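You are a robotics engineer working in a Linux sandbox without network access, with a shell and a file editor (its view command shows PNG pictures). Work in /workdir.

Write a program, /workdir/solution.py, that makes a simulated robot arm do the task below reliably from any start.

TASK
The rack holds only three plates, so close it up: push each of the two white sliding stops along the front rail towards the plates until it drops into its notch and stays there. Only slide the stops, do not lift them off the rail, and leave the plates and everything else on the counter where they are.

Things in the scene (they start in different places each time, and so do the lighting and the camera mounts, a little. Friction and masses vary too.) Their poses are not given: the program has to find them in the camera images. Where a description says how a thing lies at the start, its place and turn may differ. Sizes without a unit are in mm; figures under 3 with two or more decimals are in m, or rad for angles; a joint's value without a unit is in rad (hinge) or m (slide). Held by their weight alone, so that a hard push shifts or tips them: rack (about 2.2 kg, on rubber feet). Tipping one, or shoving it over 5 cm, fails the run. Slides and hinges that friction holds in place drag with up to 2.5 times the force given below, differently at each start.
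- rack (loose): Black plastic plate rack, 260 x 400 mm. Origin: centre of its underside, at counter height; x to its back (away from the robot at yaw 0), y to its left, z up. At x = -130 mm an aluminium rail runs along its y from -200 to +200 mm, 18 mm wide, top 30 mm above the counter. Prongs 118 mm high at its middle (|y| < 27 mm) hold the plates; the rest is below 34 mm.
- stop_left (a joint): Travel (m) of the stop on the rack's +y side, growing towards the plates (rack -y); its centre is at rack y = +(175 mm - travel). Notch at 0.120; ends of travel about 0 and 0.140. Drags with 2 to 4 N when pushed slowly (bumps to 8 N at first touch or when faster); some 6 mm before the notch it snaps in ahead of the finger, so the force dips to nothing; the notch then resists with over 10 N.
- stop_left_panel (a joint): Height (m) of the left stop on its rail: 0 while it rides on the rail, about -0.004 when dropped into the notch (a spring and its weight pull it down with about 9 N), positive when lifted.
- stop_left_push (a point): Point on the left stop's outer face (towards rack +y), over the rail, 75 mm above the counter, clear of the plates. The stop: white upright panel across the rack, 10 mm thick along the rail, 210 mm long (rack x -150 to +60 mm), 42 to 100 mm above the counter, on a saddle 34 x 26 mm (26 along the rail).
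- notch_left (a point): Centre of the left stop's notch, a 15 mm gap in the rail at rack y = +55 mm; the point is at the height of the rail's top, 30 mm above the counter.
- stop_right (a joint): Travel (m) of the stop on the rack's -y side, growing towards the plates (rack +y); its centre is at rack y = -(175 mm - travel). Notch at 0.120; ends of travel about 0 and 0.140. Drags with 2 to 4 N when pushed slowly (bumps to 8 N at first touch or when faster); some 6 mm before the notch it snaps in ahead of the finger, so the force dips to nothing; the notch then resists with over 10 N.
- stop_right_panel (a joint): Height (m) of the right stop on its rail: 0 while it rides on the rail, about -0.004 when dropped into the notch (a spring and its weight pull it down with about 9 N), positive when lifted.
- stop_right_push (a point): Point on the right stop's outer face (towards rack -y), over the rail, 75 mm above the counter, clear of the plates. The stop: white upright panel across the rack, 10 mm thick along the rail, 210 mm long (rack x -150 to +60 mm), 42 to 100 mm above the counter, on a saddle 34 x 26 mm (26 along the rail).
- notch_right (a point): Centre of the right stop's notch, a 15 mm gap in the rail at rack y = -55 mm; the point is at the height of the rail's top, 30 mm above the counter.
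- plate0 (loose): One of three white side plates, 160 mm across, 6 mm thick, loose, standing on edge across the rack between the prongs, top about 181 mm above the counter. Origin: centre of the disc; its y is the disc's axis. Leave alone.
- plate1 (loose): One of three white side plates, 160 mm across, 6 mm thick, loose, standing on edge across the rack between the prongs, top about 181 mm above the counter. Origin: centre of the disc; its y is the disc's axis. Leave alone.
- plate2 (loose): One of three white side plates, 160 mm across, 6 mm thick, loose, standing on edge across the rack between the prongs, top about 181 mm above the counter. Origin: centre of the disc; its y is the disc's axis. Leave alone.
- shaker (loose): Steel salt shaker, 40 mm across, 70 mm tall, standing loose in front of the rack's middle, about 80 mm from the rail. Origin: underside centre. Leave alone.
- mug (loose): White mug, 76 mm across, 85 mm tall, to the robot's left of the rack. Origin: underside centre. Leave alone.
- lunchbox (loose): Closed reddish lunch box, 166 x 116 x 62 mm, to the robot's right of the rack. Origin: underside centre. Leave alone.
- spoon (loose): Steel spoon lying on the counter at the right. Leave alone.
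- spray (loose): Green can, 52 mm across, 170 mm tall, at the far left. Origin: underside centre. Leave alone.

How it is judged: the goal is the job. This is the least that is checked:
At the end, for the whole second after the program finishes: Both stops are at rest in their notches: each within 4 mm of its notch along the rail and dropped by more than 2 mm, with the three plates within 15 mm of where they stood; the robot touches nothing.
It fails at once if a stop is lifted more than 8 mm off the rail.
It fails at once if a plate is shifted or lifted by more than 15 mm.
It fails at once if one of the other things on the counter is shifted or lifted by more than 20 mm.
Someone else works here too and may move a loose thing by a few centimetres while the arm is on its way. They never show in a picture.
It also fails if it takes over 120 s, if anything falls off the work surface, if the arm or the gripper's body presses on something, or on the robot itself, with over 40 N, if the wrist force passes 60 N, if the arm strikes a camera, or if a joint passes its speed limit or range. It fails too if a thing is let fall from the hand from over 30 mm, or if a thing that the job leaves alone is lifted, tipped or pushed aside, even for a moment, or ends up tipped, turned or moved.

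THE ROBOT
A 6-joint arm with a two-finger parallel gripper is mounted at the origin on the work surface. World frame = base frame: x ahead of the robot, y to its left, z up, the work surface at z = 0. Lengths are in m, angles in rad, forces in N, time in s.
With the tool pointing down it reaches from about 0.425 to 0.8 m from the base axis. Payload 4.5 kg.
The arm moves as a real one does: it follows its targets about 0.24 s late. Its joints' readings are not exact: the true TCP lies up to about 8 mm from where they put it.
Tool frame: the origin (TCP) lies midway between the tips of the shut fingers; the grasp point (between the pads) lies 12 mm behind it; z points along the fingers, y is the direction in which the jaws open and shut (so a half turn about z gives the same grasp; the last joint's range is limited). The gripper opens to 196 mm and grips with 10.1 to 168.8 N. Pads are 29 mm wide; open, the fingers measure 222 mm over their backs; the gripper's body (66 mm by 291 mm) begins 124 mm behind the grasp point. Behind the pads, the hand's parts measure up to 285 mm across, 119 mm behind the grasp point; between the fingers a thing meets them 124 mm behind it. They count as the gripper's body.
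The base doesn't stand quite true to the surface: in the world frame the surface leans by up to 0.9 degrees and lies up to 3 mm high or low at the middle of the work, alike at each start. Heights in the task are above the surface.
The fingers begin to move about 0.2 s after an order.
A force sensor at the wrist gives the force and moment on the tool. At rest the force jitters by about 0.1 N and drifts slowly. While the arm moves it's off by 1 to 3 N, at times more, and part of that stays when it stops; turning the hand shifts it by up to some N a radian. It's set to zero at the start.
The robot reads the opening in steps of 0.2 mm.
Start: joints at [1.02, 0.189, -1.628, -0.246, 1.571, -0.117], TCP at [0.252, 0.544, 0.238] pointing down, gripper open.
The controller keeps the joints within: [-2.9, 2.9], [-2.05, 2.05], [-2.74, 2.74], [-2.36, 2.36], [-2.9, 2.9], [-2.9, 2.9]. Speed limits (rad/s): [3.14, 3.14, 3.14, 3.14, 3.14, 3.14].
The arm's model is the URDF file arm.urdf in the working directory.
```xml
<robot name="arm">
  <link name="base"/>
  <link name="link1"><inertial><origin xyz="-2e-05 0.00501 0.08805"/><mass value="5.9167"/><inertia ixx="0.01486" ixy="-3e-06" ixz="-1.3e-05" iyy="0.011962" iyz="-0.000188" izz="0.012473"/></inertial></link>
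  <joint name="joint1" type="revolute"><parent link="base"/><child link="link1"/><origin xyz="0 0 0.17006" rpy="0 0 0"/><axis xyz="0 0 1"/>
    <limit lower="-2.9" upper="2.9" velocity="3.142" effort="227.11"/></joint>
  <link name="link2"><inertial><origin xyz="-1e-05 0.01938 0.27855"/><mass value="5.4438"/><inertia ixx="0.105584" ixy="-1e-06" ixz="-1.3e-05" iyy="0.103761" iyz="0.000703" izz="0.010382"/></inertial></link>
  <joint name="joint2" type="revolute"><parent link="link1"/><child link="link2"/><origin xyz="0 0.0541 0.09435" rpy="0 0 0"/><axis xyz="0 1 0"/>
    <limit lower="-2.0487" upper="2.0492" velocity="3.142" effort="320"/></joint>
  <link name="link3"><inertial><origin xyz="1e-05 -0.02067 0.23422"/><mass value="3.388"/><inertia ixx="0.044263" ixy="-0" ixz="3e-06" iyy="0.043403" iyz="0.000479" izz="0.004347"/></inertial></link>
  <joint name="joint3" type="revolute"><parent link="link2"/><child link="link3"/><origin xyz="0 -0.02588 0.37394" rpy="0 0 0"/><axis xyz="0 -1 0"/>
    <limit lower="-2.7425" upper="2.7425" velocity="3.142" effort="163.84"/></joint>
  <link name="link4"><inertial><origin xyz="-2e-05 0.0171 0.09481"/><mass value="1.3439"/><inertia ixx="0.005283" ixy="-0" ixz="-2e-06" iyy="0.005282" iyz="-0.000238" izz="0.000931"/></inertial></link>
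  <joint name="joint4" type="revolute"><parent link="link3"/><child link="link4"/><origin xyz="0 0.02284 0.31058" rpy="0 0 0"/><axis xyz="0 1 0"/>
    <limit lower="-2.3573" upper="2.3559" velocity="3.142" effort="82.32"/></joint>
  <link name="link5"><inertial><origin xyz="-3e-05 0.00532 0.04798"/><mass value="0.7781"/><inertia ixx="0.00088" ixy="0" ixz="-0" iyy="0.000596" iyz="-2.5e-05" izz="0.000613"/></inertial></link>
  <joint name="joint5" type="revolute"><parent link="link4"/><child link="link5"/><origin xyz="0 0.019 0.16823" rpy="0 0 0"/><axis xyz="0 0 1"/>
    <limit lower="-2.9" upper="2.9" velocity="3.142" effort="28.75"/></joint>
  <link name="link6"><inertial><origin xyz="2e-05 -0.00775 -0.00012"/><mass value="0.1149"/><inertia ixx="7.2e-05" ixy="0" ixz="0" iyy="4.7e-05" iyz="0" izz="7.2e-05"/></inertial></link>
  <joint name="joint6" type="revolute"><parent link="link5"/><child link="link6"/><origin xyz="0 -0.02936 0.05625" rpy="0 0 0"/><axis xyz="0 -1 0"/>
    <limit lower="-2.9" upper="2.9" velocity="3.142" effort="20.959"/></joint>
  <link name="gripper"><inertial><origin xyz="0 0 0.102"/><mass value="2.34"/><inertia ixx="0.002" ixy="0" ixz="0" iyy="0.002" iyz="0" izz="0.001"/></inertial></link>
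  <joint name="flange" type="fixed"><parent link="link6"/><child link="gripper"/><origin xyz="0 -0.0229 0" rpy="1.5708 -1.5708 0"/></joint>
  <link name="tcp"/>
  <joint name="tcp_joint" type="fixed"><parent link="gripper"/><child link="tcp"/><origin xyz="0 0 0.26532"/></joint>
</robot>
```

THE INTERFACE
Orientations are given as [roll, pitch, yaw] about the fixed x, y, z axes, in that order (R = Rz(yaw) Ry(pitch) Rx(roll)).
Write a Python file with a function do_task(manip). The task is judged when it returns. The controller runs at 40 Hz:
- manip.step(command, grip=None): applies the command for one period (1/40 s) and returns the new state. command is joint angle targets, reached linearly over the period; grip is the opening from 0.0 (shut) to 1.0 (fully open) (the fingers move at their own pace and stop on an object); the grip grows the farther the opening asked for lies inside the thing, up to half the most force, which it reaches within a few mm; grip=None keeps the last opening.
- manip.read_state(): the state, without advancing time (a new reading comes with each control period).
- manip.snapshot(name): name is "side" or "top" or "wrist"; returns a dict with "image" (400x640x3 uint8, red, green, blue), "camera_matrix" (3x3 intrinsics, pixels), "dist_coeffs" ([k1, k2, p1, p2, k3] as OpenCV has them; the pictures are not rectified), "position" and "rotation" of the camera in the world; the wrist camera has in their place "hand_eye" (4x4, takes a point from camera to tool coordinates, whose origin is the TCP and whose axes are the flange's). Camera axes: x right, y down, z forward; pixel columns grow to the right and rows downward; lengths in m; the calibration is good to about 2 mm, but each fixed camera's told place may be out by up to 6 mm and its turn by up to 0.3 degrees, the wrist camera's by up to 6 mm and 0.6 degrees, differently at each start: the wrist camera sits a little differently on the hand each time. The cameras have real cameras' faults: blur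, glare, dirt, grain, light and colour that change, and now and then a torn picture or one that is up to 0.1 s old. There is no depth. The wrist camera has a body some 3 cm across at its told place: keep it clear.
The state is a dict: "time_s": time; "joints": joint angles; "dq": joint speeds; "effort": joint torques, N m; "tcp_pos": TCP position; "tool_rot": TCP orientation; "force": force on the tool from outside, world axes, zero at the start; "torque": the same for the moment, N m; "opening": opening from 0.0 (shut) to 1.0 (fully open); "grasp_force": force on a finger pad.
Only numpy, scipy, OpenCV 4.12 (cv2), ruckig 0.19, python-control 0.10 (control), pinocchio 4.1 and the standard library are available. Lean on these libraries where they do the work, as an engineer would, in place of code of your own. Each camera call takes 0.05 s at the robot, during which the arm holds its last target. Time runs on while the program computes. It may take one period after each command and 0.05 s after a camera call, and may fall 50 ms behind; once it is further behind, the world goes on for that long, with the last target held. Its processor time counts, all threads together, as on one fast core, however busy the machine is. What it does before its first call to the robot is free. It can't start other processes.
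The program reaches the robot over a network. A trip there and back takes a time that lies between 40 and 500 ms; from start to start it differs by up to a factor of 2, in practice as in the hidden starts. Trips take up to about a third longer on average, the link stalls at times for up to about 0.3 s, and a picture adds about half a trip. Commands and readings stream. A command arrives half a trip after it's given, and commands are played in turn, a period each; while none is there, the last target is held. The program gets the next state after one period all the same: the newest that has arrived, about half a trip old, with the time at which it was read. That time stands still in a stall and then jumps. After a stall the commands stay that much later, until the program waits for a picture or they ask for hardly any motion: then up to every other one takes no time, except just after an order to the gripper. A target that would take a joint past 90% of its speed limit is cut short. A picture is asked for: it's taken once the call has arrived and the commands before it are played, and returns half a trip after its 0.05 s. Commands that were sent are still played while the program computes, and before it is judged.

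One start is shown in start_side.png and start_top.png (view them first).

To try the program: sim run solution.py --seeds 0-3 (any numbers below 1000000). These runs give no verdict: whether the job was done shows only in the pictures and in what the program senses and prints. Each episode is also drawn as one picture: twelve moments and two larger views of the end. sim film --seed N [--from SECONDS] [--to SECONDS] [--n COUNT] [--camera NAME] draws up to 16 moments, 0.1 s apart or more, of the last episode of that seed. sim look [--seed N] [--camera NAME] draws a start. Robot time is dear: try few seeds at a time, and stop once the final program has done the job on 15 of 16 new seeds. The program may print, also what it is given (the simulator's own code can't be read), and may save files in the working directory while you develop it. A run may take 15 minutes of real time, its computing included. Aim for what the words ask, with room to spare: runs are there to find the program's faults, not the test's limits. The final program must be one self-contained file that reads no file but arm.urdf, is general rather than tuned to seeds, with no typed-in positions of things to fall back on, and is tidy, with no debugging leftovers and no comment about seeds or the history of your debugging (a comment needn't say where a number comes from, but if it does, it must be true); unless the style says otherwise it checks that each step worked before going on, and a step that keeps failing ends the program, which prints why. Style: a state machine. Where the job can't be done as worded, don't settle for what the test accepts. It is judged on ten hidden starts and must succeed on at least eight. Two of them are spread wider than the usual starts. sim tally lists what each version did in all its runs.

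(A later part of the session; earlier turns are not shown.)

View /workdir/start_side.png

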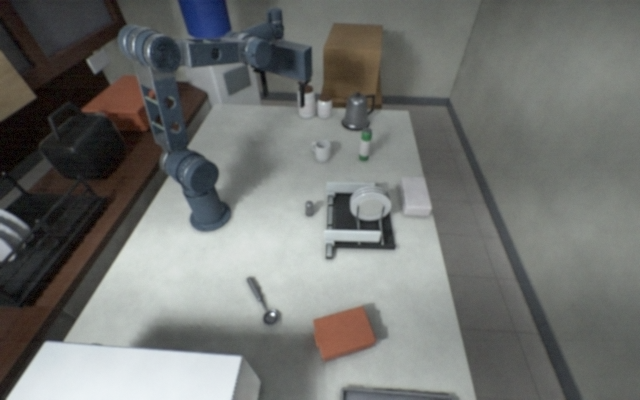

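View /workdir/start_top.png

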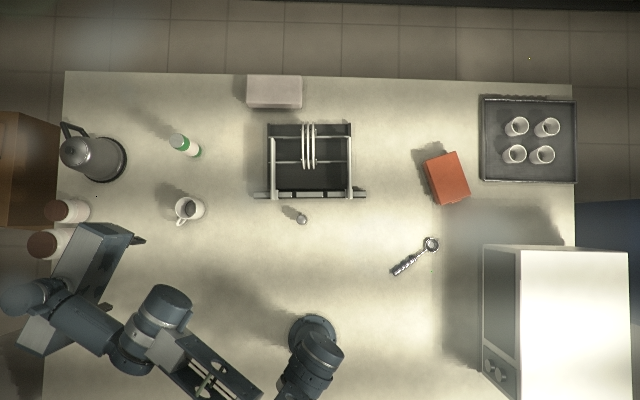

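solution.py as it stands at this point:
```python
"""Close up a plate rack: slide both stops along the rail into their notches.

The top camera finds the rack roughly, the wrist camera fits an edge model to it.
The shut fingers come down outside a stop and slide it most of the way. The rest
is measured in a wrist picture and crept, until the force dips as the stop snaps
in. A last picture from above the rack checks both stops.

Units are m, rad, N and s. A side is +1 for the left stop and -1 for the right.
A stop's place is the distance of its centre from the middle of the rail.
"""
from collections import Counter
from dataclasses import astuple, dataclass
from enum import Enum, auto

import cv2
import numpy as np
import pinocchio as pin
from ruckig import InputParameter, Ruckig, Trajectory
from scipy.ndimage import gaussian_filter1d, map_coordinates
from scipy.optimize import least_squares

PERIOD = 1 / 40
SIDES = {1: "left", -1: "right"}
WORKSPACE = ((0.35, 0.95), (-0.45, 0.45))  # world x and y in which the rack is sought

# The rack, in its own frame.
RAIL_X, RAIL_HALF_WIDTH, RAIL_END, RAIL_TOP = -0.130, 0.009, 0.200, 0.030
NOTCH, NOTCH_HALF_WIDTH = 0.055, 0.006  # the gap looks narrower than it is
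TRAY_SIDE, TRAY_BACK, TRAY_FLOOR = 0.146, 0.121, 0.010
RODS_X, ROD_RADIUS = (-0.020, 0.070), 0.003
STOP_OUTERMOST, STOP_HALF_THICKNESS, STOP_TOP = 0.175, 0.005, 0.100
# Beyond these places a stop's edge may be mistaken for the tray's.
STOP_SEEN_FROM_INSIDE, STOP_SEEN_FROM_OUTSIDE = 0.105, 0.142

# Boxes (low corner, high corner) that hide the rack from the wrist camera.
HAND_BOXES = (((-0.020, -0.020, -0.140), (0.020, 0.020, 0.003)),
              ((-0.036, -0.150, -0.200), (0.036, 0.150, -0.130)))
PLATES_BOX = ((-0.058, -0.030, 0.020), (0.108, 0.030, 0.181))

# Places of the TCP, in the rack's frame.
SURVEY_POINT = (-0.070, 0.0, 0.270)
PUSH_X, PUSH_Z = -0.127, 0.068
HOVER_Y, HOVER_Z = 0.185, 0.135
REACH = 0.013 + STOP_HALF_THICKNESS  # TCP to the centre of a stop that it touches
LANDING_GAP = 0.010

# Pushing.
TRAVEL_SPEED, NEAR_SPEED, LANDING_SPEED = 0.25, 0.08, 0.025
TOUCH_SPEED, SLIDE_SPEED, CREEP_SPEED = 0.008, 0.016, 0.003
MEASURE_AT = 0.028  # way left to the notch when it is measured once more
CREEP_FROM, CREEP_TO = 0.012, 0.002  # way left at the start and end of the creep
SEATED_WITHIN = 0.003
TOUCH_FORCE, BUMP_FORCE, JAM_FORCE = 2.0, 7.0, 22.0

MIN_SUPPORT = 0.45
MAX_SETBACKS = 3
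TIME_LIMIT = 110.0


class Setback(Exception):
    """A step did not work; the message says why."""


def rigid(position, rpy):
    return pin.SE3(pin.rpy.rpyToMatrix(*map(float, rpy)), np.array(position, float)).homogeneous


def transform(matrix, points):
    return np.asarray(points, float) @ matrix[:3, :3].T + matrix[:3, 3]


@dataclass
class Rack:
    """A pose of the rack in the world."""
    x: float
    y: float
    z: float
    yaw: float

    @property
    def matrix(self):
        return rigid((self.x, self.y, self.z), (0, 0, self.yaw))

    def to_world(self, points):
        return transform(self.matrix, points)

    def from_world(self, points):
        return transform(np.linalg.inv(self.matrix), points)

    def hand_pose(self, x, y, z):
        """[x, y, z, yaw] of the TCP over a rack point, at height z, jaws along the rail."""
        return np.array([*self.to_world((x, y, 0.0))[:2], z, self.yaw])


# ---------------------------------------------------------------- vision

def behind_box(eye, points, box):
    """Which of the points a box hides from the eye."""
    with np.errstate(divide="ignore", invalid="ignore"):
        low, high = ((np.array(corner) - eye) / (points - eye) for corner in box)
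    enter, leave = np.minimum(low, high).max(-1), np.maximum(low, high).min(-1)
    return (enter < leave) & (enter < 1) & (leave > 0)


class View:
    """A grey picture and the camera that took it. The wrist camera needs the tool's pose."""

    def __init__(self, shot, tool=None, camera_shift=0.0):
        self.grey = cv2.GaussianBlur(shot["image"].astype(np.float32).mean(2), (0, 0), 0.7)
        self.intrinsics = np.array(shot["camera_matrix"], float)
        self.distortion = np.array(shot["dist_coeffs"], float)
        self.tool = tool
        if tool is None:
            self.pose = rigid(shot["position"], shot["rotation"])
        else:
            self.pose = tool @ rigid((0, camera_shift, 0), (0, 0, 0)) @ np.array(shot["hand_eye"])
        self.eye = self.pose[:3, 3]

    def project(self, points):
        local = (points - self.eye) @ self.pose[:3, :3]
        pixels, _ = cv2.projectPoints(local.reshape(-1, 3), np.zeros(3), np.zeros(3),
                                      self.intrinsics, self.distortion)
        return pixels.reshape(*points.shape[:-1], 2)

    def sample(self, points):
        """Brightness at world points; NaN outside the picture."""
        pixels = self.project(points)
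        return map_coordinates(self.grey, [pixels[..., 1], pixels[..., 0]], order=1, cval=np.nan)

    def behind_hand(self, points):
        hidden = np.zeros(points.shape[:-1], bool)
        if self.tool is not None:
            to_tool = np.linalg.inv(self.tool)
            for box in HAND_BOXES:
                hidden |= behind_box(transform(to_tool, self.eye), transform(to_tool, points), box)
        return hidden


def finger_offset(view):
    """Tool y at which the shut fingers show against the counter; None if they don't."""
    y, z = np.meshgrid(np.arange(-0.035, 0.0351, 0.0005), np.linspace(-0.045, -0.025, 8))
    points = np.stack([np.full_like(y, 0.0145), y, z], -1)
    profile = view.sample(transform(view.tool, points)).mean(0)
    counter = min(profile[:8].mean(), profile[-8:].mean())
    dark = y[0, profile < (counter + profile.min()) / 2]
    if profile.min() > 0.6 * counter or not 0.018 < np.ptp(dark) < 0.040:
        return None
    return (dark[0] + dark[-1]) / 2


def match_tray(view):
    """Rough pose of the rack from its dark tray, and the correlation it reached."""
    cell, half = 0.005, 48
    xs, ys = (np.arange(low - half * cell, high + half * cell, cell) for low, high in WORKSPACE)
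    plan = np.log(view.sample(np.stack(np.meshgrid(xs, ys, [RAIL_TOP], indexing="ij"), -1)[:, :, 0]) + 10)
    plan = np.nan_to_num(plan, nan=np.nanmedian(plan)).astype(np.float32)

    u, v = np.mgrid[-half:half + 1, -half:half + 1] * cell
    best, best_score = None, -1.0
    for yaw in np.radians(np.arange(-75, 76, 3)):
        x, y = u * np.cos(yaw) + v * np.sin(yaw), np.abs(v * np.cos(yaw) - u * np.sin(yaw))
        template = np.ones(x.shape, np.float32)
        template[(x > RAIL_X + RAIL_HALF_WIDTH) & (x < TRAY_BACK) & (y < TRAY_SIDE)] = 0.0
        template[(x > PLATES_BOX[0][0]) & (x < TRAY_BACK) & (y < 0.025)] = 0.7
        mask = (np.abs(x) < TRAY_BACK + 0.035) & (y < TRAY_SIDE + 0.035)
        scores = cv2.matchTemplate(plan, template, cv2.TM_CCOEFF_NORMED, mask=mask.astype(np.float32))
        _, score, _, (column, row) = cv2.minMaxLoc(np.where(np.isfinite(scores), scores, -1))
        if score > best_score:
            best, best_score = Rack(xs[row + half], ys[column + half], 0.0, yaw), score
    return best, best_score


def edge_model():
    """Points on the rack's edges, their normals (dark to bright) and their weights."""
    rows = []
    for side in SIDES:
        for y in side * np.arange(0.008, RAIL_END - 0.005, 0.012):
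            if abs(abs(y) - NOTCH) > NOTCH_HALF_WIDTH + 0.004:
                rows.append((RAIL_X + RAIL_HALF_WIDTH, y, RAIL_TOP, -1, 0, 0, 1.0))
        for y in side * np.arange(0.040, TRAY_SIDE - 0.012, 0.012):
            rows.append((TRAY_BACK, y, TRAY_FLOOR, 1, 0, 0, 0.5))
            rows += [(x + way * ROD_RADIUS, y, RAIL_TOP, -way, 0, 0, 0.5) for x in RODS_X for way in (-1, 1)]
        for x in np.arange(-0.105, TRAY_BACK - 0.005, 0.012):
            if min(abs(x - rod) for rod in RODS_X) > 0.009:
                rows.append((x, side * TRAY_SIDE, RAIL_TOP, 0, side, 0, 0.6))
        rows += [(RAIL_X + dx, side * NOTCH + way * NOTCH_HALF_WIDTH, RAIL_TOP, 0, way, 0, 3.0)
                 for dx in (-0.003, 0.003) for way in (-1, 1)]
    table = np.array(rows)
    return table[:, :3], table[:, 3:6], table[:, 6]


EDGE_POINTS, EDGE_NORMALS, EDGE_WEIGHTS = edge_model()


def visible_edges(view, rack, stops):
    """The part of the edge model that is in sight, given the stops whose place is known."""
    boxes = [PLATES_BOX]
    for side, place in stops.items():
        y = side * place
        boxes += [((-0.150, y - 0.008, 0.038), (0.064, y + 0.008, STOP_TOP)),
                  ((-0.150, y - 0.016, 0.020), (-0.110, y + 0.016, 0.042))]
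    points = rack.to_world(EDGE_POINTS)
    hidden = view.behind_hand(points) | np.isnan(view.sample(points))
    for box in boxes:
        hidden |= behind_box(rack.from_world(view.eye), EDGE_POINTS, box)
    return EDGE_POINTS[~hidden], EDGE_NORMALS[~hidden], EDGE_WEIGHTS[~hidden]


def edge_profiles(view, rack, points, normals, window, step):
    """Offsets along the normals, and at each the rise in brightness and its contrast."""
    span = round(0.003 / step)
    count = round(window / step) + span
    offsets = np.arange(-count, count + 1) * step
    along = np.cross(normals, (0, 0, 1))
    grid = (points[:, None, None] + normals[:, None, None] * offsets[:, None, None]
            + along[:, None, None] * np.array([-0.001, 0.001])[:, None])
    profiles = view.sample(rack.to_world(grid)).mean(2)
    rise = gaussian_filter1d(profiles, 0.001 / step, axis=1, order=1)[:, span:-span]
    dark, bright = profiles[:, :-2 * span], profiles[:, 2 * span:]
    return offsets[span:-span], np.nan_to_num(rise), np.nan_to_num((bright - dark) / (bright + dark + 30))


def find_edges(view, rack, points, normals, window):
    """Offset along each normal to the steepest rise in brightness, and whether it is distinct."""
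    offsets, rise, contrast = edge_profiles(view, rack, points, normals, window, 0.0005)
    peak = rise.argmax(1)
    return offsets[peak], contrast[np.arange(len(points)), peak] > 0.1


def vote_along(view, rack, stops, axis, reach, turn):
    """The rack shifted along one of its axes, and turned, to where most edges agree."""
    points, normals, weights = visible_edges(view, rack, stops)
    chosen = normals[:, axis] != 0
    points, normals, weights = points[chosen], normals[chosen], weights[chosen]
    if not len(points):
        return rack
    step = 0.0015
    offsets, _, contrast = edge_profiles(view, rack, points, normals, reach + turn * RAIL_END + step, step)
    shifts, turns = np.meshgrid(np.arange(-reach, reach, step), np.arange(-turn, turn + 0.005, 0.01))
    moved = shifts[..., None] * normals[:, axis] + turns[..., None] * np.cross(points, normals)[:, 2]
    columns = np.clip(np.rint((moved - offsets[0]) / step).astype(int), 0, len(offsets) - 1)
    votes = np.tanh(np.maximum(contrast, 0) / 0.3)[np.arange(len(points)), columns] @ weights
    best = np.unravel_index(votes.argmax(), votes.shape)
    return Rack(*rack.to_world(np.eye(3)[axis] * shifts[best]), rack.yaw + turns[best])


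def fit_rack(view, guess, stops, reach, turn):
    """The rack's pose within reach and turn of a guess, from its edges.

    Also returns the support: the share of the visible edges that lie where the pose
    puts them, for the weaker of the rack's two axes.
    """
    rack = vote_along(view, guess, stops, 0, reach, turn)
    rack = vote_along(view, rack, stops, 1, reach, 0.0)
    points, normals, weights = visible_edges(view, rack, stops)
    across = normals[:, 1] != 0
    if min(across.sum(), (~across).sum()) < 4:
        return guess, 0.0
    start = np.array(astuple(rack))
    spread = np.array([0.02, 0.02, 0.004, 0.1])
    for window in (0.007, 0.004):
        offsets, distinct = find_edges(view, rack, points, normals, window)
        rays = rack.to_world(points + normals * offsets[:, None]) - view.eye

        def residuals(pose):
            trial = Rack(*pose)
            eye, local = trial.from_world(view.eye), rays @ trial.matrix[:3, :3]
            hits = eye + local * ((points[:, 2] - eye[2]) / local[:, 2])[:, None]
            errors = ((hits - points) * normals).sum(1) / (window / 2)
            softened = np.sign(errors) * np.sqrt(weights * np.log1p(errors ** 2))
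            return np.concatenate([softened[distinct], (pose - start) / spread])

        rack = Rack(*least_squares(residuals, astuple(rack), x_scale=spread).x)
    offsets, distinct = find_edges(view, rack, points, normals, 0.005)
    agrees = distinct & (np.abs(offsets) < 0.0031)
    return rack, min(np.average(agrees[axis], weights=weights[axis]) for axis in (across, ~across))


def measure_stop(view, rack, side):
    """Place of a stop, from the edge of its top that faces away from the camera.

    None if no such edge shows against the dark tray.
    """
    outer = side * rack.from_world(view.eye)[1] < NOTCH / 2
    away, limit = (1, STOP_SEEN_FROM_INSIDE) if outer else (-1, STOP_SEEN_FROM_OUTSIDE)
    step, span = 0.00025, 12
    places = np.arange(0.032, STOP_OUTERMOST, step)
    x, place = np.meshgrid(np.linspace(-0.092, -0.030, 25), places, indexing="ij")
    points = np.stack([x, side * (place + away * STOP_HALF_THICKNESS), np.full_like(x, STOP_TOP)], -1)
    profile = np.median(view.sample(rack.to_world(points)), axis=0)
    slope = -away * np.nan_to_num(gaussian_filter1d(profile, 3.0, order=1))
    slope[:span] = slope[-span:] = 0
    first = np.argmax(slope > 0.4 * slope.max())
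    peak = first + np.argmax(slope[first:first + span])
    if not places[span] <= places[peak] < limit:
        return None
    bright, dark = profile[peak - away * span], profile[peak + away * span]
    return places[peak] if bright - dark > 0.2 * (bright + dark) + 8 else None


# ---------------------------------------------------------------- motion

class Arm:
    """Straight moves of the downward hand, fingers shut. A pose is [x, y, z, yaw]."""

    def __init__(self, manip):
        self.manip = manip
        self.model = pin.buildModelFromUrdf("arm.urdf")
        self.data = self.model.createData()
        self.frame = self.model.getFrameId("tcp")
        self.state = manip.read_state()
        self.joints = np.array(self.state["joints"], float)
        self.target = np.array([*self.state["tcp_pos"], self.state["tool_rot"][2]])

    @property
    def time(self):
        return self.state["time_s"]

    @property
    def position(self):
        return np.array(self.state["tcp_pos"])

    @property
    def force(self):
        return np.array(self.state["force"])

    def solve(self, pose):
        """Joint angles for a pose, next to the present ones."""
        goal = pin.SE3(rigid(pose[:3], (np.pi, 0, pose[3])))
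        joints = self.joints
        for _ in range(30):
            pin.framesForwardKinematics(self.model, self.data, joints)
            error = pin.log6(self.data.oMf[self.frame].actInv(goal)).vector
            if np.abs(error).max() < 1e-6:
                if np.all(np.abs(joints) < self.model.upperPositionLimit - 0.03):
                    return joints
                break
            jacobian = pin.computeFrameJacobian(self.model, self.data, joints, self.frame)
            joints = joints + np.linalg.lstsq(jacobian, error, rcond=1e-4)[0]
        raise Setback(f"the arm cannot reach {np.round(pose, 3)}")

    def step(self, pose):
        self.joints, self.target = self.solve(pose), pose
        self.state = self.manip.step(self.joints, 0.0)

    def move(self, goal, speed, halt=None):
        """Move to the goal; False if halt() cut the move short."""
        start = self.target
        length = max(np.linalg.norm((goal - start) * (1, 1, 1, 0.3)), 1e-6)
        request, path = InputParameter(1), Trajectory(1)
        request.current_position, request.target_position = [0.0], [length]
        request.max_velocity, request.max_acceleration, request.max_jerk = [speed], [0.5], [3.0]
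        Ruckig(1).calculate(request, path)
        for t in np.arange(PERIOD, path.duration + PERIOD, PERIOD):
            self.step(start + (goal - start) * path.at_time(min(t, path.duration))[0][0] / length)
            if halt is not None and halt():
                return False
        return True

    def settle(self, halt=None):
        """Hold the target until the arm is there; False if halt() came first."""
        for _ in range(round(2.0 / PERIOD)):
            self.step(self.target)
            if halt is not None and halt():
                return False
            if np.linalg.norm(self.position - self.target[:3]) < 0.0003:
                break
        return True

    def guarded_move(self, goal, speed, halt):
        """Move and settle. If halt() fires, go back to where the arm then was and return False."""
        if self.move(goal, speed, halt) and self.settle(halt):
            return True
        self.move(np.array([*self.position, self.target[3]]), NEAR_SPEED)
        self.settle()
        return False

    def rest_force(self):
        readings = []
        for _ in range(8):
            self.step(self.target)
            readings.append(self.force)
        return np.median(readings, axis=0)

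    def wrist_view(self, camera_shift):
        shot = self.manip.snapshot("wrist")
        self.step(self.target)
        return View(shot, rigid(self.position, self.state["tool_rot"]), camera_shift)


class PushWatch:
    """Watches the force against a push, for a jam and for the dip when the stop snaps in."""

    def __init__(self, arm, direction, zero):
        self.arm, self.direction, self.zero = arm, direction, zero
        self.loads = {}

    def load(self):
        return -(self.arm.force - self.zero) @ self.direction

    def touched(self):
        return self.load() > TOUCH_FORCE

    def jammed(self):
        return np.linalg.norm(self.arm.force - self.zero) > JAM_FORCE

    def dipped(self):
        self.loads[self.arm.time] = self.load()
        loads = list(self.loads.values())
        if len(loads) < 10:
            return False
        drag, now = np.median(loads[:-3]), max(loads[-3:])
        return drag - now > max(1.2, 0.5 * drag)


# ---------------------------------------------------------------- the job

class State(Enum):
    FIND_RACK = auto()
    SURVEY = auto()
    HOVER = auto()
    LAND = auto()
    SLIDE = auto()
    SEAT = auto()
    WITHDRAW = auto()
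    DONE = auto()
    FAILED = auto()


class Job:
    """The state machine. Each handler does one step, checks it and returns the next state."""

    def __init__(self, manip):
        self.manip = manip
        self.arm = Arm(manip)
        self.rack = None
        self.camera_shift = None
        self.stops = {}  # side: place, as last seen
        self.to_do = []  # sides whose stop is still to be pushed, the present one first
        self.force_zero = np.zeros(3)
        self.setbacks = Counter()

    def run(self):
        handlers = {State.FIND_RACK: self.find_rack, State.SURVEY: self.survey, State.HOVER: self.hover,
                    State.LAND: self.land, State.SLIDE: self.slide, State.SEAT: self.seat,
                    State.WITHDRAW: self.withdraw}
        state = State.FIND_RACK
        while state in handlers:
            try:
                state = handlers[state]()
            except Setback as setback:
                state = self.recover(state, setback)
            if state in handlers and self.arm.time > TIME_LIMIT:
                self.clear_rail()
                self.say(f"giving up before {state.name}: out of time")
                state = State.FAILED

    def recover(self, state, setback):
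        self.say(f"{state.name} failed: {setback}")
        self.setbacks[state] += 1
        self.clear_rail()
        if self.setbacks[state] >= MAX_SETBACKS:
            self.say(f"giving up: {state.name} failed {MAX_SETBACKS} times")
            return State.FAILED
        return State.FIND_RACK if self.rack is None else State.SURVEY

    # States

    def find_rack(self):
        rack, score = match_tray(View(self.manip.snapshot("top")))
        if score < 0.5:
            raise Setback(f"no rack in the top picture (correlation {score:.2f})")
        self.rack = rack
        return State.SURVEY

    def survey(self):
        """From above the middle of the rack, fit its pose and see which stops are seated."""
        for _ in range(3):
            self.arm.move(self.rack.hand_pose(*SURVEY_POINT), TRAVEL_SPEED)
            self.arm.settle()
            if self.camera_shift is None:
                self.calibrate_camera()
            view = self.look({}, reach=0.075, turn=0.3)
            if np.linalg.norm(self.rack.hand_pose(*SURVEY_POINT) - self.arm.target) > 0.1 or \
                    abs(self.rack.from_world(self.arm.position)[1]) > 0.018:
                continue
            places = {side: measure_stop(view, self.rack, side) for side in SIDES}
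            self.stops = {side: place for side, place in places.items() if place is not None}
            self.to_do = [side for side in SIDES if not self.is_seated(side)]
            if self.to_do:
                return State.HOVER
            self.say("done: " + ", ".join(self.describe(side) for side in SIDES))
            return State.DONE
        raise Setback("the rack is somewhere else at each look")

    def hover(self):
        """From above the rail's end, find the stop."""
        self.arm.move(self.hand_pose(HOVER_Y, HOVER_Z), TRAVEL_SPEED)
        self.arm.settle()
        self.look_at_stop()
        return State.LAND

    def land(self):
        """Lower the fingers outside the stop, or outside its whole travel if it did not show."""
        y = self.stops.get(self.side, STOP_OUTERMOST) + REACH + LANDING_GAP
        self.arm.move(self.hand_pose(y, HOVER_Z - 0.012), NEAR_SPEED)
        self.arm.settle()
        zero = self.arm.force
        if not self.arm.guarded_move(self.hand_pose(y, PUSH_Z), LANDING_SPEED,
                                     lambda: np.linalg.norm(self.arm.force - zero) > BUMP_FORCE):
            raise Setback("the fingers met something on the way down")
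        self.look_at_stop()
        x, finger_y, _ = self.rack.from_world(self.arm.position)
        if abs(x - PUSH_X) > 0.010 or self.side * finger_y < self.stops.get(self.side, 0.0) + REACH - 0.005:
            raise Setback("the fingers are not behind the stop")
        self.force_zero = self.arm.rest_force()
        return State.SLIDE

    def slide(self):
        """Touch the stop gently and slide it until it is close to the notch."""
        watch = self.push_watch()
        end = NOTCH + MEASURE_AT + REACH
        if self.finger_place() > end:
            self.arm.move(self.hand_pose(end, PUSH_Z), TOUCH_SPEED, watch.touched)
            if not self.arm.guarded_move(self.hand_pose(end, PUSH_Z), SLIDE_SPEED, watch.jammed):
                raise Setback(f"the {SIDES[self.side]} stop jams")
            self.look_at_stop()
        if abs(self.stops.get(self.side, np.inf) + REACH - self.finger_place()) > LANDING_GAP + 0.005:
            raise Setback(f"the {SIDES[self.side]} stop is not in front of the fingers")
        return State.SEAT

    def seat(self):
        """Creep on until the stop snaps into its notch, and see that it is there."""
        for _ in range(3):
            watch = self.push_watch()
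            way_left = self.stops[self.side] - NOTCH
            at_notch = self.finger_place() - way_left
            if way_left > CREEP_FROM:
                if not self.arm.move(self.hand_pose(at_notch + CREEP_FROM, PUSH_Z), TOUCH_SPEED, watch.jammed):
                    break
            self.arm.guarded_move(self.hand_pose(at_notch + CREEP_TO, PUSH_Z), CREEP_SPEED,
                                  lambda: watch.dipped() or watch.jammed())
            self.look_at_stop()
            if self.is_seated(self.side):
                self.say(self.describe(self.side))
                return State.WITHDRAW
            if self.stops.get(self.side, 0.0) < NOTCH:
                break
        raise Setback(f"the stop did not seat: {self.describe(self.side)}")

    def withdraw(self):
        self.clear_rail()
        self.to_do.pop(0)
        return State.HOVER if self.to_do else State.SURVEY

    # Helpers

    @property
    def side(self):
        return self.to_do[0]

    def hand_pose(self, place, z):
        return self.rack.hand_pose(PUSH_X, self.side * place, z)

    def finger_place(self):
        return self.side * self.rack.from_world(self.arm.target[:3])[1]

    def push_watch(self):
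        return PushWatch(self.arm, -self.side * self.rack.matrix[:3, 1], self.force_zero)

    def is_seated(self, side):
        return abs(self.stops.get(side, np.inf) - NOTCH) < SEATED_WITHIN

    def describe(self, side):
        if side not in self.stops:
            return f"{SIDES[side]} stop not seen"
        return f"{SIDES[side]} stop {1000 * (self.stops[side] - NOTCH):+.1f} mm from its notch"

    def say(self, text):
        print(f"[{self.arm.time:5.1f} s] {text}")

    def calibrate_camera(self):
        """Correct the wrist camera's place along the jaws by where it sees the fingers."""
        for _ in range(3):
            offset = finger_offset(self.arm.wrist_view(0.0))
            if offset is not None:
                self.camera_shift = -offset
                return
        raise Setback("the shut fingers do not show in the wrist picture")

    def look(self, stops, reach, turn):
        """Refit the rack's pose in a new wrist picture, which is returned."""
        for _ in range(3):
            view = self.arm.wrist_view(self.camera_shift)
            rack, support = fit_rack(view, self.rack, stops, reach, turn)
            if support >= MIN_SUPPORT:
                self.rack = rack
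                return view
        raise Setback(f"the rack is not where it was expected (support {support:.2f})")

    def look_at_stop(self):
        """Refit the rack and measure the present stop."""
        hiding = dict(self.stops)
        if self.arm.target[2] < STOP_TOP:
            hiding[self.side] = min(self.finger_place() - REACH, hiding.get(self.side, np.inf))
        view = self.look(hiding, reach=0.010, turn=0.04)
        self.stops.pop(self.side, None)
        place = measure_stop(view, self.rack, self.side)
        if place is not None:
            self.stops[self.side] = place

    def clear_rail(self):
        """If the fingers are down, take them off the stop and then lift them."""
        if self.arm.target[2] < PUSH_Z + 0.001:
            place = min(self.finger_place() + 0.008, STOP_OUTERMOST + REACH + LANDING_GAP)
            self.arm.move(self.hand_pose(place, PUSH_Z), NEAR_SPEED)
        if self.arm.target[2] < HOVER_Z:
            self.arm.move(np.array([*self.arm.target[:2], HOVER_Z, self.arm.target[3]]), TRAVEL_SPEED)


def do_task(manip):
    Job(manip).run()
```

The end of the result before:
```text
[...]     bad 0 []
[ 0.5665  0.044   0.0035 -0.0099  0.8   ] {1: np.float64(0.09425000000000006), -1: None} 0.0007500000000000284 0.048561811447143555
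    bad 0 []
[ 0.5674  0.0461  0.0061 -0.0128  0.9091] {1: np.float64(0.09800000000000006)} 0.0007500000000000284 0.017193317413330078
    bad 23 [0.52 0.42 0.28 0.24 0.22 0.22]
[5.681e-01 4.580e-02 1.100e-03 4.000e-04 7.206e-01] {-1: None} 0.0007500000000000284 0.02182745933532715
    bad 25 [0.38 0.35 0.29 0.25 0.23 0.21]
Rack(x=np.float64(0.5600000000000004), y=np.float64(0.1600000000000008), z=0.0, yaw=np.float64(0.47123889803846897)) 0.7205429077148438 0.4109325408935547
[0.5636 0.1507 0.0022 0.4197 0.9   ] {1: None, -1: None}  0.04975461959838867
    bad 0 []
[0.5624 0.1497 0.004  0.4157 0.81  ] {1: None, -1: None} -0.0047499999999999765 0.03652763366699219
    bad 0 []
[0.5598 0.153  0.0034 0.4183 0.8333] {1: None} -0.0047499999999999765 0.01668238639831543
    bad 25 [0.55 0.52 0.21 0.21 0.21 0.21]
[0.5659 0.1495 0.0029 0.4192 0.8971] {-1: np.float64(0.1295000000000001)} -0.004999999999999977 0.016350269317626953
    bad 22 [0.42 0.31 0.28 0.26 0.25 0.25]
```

```bash
cd /workdir; python3 - <<'E'
s=open('solution.py').read()
old=s[s.index("        end = NOTCH + MEASURE_AT + REACH"):s.index("        if abs(self.stops.get(self.side, np.inf) + REACH")]
new='''        place = self.stops.get(self.side, STOP_OUTERMOST)
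        goal = self.hand_pose(np.clip(place - 0.005, NOTCH + CREEP_FROM, NOTCH + MEASURE_AT) + REACH, PUSH_Z)
        self.arm.move(goal, TOUCH_SPEED, watch.touched)
        if not self.arm.guarded_move(goal, SLIDE_SPEED, watch.jammed):
            raise Setback(f"the {SIDES[self.side]} stop jams")
        self.look_at_stop()
'''
s=s.replace(old,new).replace("> LANDING_GAP + 0.005:","> 0.008:")
open('solution.py','w').write(s)
E
cat > dev/hook.py <<'E'

# ---- dev logging
import pickle as _pk, time as _tm, sys as _sys
_LOG={'st':[],'fit':[],'shots':[]}
class _M:
    def __init__(s,m): s.m=m
    def read_state(s): return s.m.read_state()
    def step(s,q,g=None):
        st=s.m.step(q,g);_LOG['st'].append((st['time_s'],*st['tcp_pos'],*st['force'],*_J.arm.target[:3],st['opening'],_J.rack.yaw));return st
    def snapshot(s,n):
        r=s.m.snapshot(n);_LOG['shots'].append(r);return r
_fit=fit_rack;_ms=measure_stop
def fit_rack(view,guess,stops,reach,turn):
    r,sup=_fit(view,guess,stops,reach,turn)
    _LOG['fit'].append(dict(shot=len(_LOG['shots'])-1,tool=view.tool,shift=_J.camera_shift,guess=astuple(guess),stops=dict(stops),reach=reach,turn=turn,rack=astuple(r),t=_J.arm.time,state=_sys._getframe(2).f_code.co_name))
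    print(f"  t={_J.arm.time:.1f} rack {1e3*r.x:.1f} {1e3*r.y:.1f} {1e3*r.z:.1f} {np.degrees(r.yaw):.1f} sup {sup:.2f} tcp",(1e3*r.from_world(_J.arm.position)).round(1),'F',_J.arm.force.round(1))
    return r,sup
def measure_stop(v,r,side):
    p=_ms(v,r,side);print('      stop',side,p and round(1e3*p,1));return p
def do_task(manip):
    global _J
    _J=Job(_M(manip))
    try:_J.run()
    finally:
        n='dev/log_%d.pkl'%int(_tm.time()*10);_pk.dump(_LOG,open(n,'wb'));print(n,'shift',_J.camera_shift)
E
cat > dev/plot.py <<'E'
import sys,pickle,numpy as np,cv2
rows=[]
for f in sys.argv[1:]:
    L=pickle.load(open(f,'rb'));S=np.array(L['st']);row=[]
    for side in (1,-1):
        im=np.full((330,900,3),255,'u1');fits=[x for x in L['fit'] if x['tool'][2,3]<.09 and side*(np.array([-np.sin(x['rack'][3]),np.cos(x['rack'][3])])@(x['tool'][:2,3]-x['rack'][:2]))>0]
        if fits:
            r=fits[min(1,len(fits)-1)]['rack'];ey=np.array([-np.sin(r[3]),np.cos(r[3])]);ex=np.array([ey[1],-ey[0]])
            y=side*((S[:,1:3]-r[:2])@ey);m=(S[:,3]<.0695)&(y>0);F=S[m,4:7]-S[m,4:7][10];y=y[m]
            X=lambda y:((.21-y)*6000).astype(int);Y=lambda f:(270-f*15).astype(int)
            for k in range(-2,18,2):cv2.line(im,(0,270-k*15),(900,270-k*15),(225,)*3 if k else (0,0,0));cv2.putText(im,str(k),(0,270-k*15),0,.4,(0,0,0))
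            for k in range(60,210,10):cv2.line(im,((210-k)*6,0),((210-k)*6,330),(225,)*3);cv2.putText(im,str(k),((210-k)*6,325),0,.4,(0,0,0))
            for v,c in ((F[:,2],(255,150,0)),(F[:,:2]@ex,(0,180,0)),(side*F[:,:2]@ey,(0,0,255))):cv2.polylines(im,[np.c_[X(y),Y(v)].astype('i4')],False,c)
            cv2.putText(im,f'{f} {side} ymin {y.min()*1e3:.1f} max {np.linalg.norm(F,axis=1).max():.1f}',(40,15),0,.5,(0,0,0))
        row.append(im)
    rows.append(np.hstack(row))
cv2.imwrite('/tmp/f.png',np.vstack(rows))
E
cat solution.py dev/hook.py > dev/run.py; sim run dev/run.py --seeds 1,6; python3 dev/plot.py dev/log_*
```

View /tmp/f.png

```text
seed 1: ran (113.49 s, 0.33 s of it while the program computed)
  peaks (forces smoothed over 0.04 s; joint_speed as a share of its limit): {'wrist_N': 19.94, 'joint_speed': 0.22}
  printed:
      t=5.4 rack 565.5 146.4 2.1 24.0 sup 0.92 tcp [-69.4  11.  267.9] F [-1.5 -0.1 -0.2]
          stop 1 None
          stop -1 None
      t=8.3 rack 562.2 149.1 3.2 24.0 sup 0.86 tcp [-124.9  181.3  131.8] F [-1.1 -0.4  0.3]
          stop 1 None
      t=13.3 rack 563.3 152.8 7.9 24.4 sup 0.83 tcp [-128.1  200.9   60.1] F [-1.5 -0.1  0.4]
          stop 1 None
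      t=23.9 rack 564.7 147.3 0.9 23.7 sup 0.96 tcp [-127.1  106.8   67.5] F [-8.9  4.7  7. ]
          stop 1 93.0
      t=30.5 rack 564.7 146.5 -1.2 23.8 sup 0.85 tcp [-126.7   77.5   69.7] F [-1.4 -0.3  0. ]
          stop 1 58.5
      t=32.5 rack 564.7 146.3 -2.0 23.7 sup 0.83 tcp [-126.9   76.2   70. ] F [-1.7 -0.2  0.1]
          stop 1 58.0
      t=33.8 rack 564.7 146.4 -1.7 23.7 sup 0.83 tcp [-127.1   75.1   69.7] F [-1.7 -0.3  0.2]
          stop 1 58.5
    [ 33.8 s] SEAT failed: the stop did not seat: left stop +3.5 mm from its notch
      t=37.9 rack 565.1 147.2 1.5 24.0 sup 0.81 tcp [-7.070e+01 -2.000e-01  2.685e+02] F [-1.3 -0.3  0. ]
          stop 1 55.0
          stop -1 None
      t=40.9 rack 569.4 145.1 7.2 24.0 sup 0.81 tcp [-129.9 -181.4  127.8] F [-1.5 -0.1  0.3]
          stop -1 130.8
      t=45.9 rack 569.6 146.2 6.6 24.5 sup 0.97 tcp [-129.  -158.5   61.4] F [-1.3 -0.5  0.3]
          stop -1 130.8
      t=53.5 rack 568.9 147.4 5.8 24.2 sup 1.00 tcp [-127.4 -104.4   62.1] F [-2.5 -7.7 -0.2]
          stop -1 88.5
      t=60.4 rack 568.5 148.9 6.7 23.9 sup 0.79 tcp [-127.6  -79.7   61. ] F [-1.4 -0.4 -0.1]
          stop -1 61.5
      t=63.0 rack 568.3 149.3 7.2 23.9 sup 0.79 tcp [-126.8  -75.6   60.9] F [-1.1 -1.1 -0.4]
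          stop -1 59.0
      t=64.9 rack 568.5 149.5 7.2 23.9 sup 0.79 tcp [-127.3  -74.    60.8] F [ 0.8 -3.2 -1.6]
          stop -1 57.8
    [ 64.9 s] right stop +2.8 mm from its notch
      t=69.0 rack 565.5 146.4 3.5 24.0 sup 0.58 tcp [-66.1   1.7 266.5] F [-1.4 -0.5  0.2]
          stop 1 55.8
          stop -1 50.0
      t=72.0 rack 568.9 144.7 8.1 24.2 sup 0.95 tcp [-129.9 -181.6  126.9] F [-1.2 -0.4  0.1]
          stop -1 59.5
      t=77.8 rack 568.9 148.7 7.8 23.9 sup 1.00 tcp [-128.1  -91.9   60.3] F [-1.4 -0.5  0.5]
          stop -1 58.5
      t=80.1 rack 568.7 148.9 7.4 23.9 sup 0.85 tcp [-127.   -85.3   60.6] F [-1.4 -0.4  0.4]
          stop -1 58.0
    [ 80.1 s] SLIDE failed: the right stop is not in front of the fingers
      t=84.2 rack 565.5 146.5 3.5 24.0 sup 0.58 tcp [-66.1   1.  266.5] F [-1.6 -0.4 -0.1]
          stop 1 55.5
          stop -1 50.3
      t=87.2 rack 568.9 144.6 8.1 24.2 sup 0.95 tcp [-130.1 -181.3  127. ] F [-1.6 -0.4  0.2]
          stop -1 59.5
      t=93.1 rack 568.8 148.6 7.6 24.0 sup 1.00 tcp [-128.1  -91.9   60.4] F [-1.3 -0.3  0.3]
          stop -1 58.3
      t=95.4 rack 568.9 149.1 7.7 23.9 sup 0.85 tcp [-127.2  -85.6   60.3] F [-1.4 -0.5  0.6]
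          stop -1 58.3
    [ 95.4 s] SLIDE failed: the right stop is not in front of the fingers
      t=99.5 rack 565.5 146.4 3.7 24.0 sup 0.58 tcp [-65.8   1.2 266.2] F [-1.3 -0.7  0.1]
          stop 1 55.5
          stop -1 50.0
      t=102.4 rack 569.1 144.7 8.1 24.2 sup 0.95 tcp [-130.  -181.7  126.9] F [-1.3 -0.2  0.3]
          stop -1 59.3
      t=108.2 rack 568.8 148.7 7.9 24.0 sup 1.00 tcp [-128.   -91.5   60.2] F [-1.2 -0.5  0.4]
          stop -1 58.5
      t=110.5 rack 568.8 149.0 7.5 23.9 sup 0.85 tcp [-127.1  -85.4   60.5] F [-1.3 -0.7  0.2]
          stop -1 58.0
    [110.5 s] SLIDE failed: the right stop is not in front of the fingers
    [111.9 s] giving up: SLIDE failed 3 times
    dev/log_17992218994.pkl shift 0.004999999999999977
seed 6: ran (59.59 s, 0.34 s of it while the program computed)
  peaks (forces smoothed over 0.04 s; joint_speed as a share of its limit): {'wrist_N': 9.44, 'joint_speed': 0.21}
  printed:
      t=5.4 rack 567.9 45.0 4.5 -0.6 sup 0.86 tcp [-68.    4.2 265.5] F [ 0.9 -1.9 -0.1]
          stop 1 94.8
          stop -1 None
      t=8.2 rack 567.6 47.3 5.8 -0.6 sup 1.00 tcp [-126.7  182.7  129.2] F [ 1.1 -1.8  0.3]
          stop 1 98.3
      t=13.3 rack 568.4 46.7 4.8 -0.8 sup 1.00 tcp [-128.1  126.5   63.2] F [ 1.2 -1.8 -0.1]
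          stop 1 97.0
      t=18.8 rack 568.2 46.0 4.6 -0.8 sup 1.00 tcp [-127.1  103.5   63.6] F [-0.3  6.3  1.4]
          stop 1 87.5
      t=24.6 rack 568.3 46.0 4.1 -1.0 sup 0.93 tcp [-127.    77.5   64.2] F [ 1.2 -1.9 -0. ]
          stop 1 58.0
      t=26.1 rack 568.4 46.2 4.5 -1.0 sup 0.93 tcp [-127.1   76.1   63.5] F [ 1.2 -1.8  0. ]
          stop 1 57.5
    [ 26.1 s] left stop +2.5 mm from its notch
      t=30.4 rack 569.6 43.7 7.8 -0.4 sup 0.62 tcp [-130.1 -181.2  127.2] F [ 0.9 -1.5  0.3]
          stop -1 None
      t=35.1 rack 570.7 43.5 7.1 -0.1 sup 0.74 tcp [-128.9 -202.2   60.9] F [ 0.9 -1.5  0.1]
          stop -1 None
      t=46.8 rack 570.2 44.3 6.6 -0.6 sup 1.00 tcp [-126.4 -104.5   61.2] F [-1.5 -8.3  0.1]
          stop -1 89.0
      t=54.1 rack 569.6 45.2 5.5 -0.7 sup 0.71 tcp [-126.1  -74.9   62.6] F [ 1.3 -1.4  0.2]
          stop -1 57.3
    [ 54.1 s] right stop +2.3 mm from its notch
      t=58.1 rack 567.9 45.2 6.1 -0.7 sup 0.66 tcp [-68.3  -0.  263.8] F [ 1.1 -1.6 -0.2]
          stop 1 55.0
          stop -1 55.5
    [ 58.1 s] done: left stop +0.0 mm from its notch, right stop +0.5 mm from its notch
    dev/log_17992218329.pkl shift -0.0007500000000000284
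seed 1 drawn, picture: /workdir/pics/film_5_1.png
seed 6 drawn, picture: /workdir/pics/film_5_6.png
2 run
```

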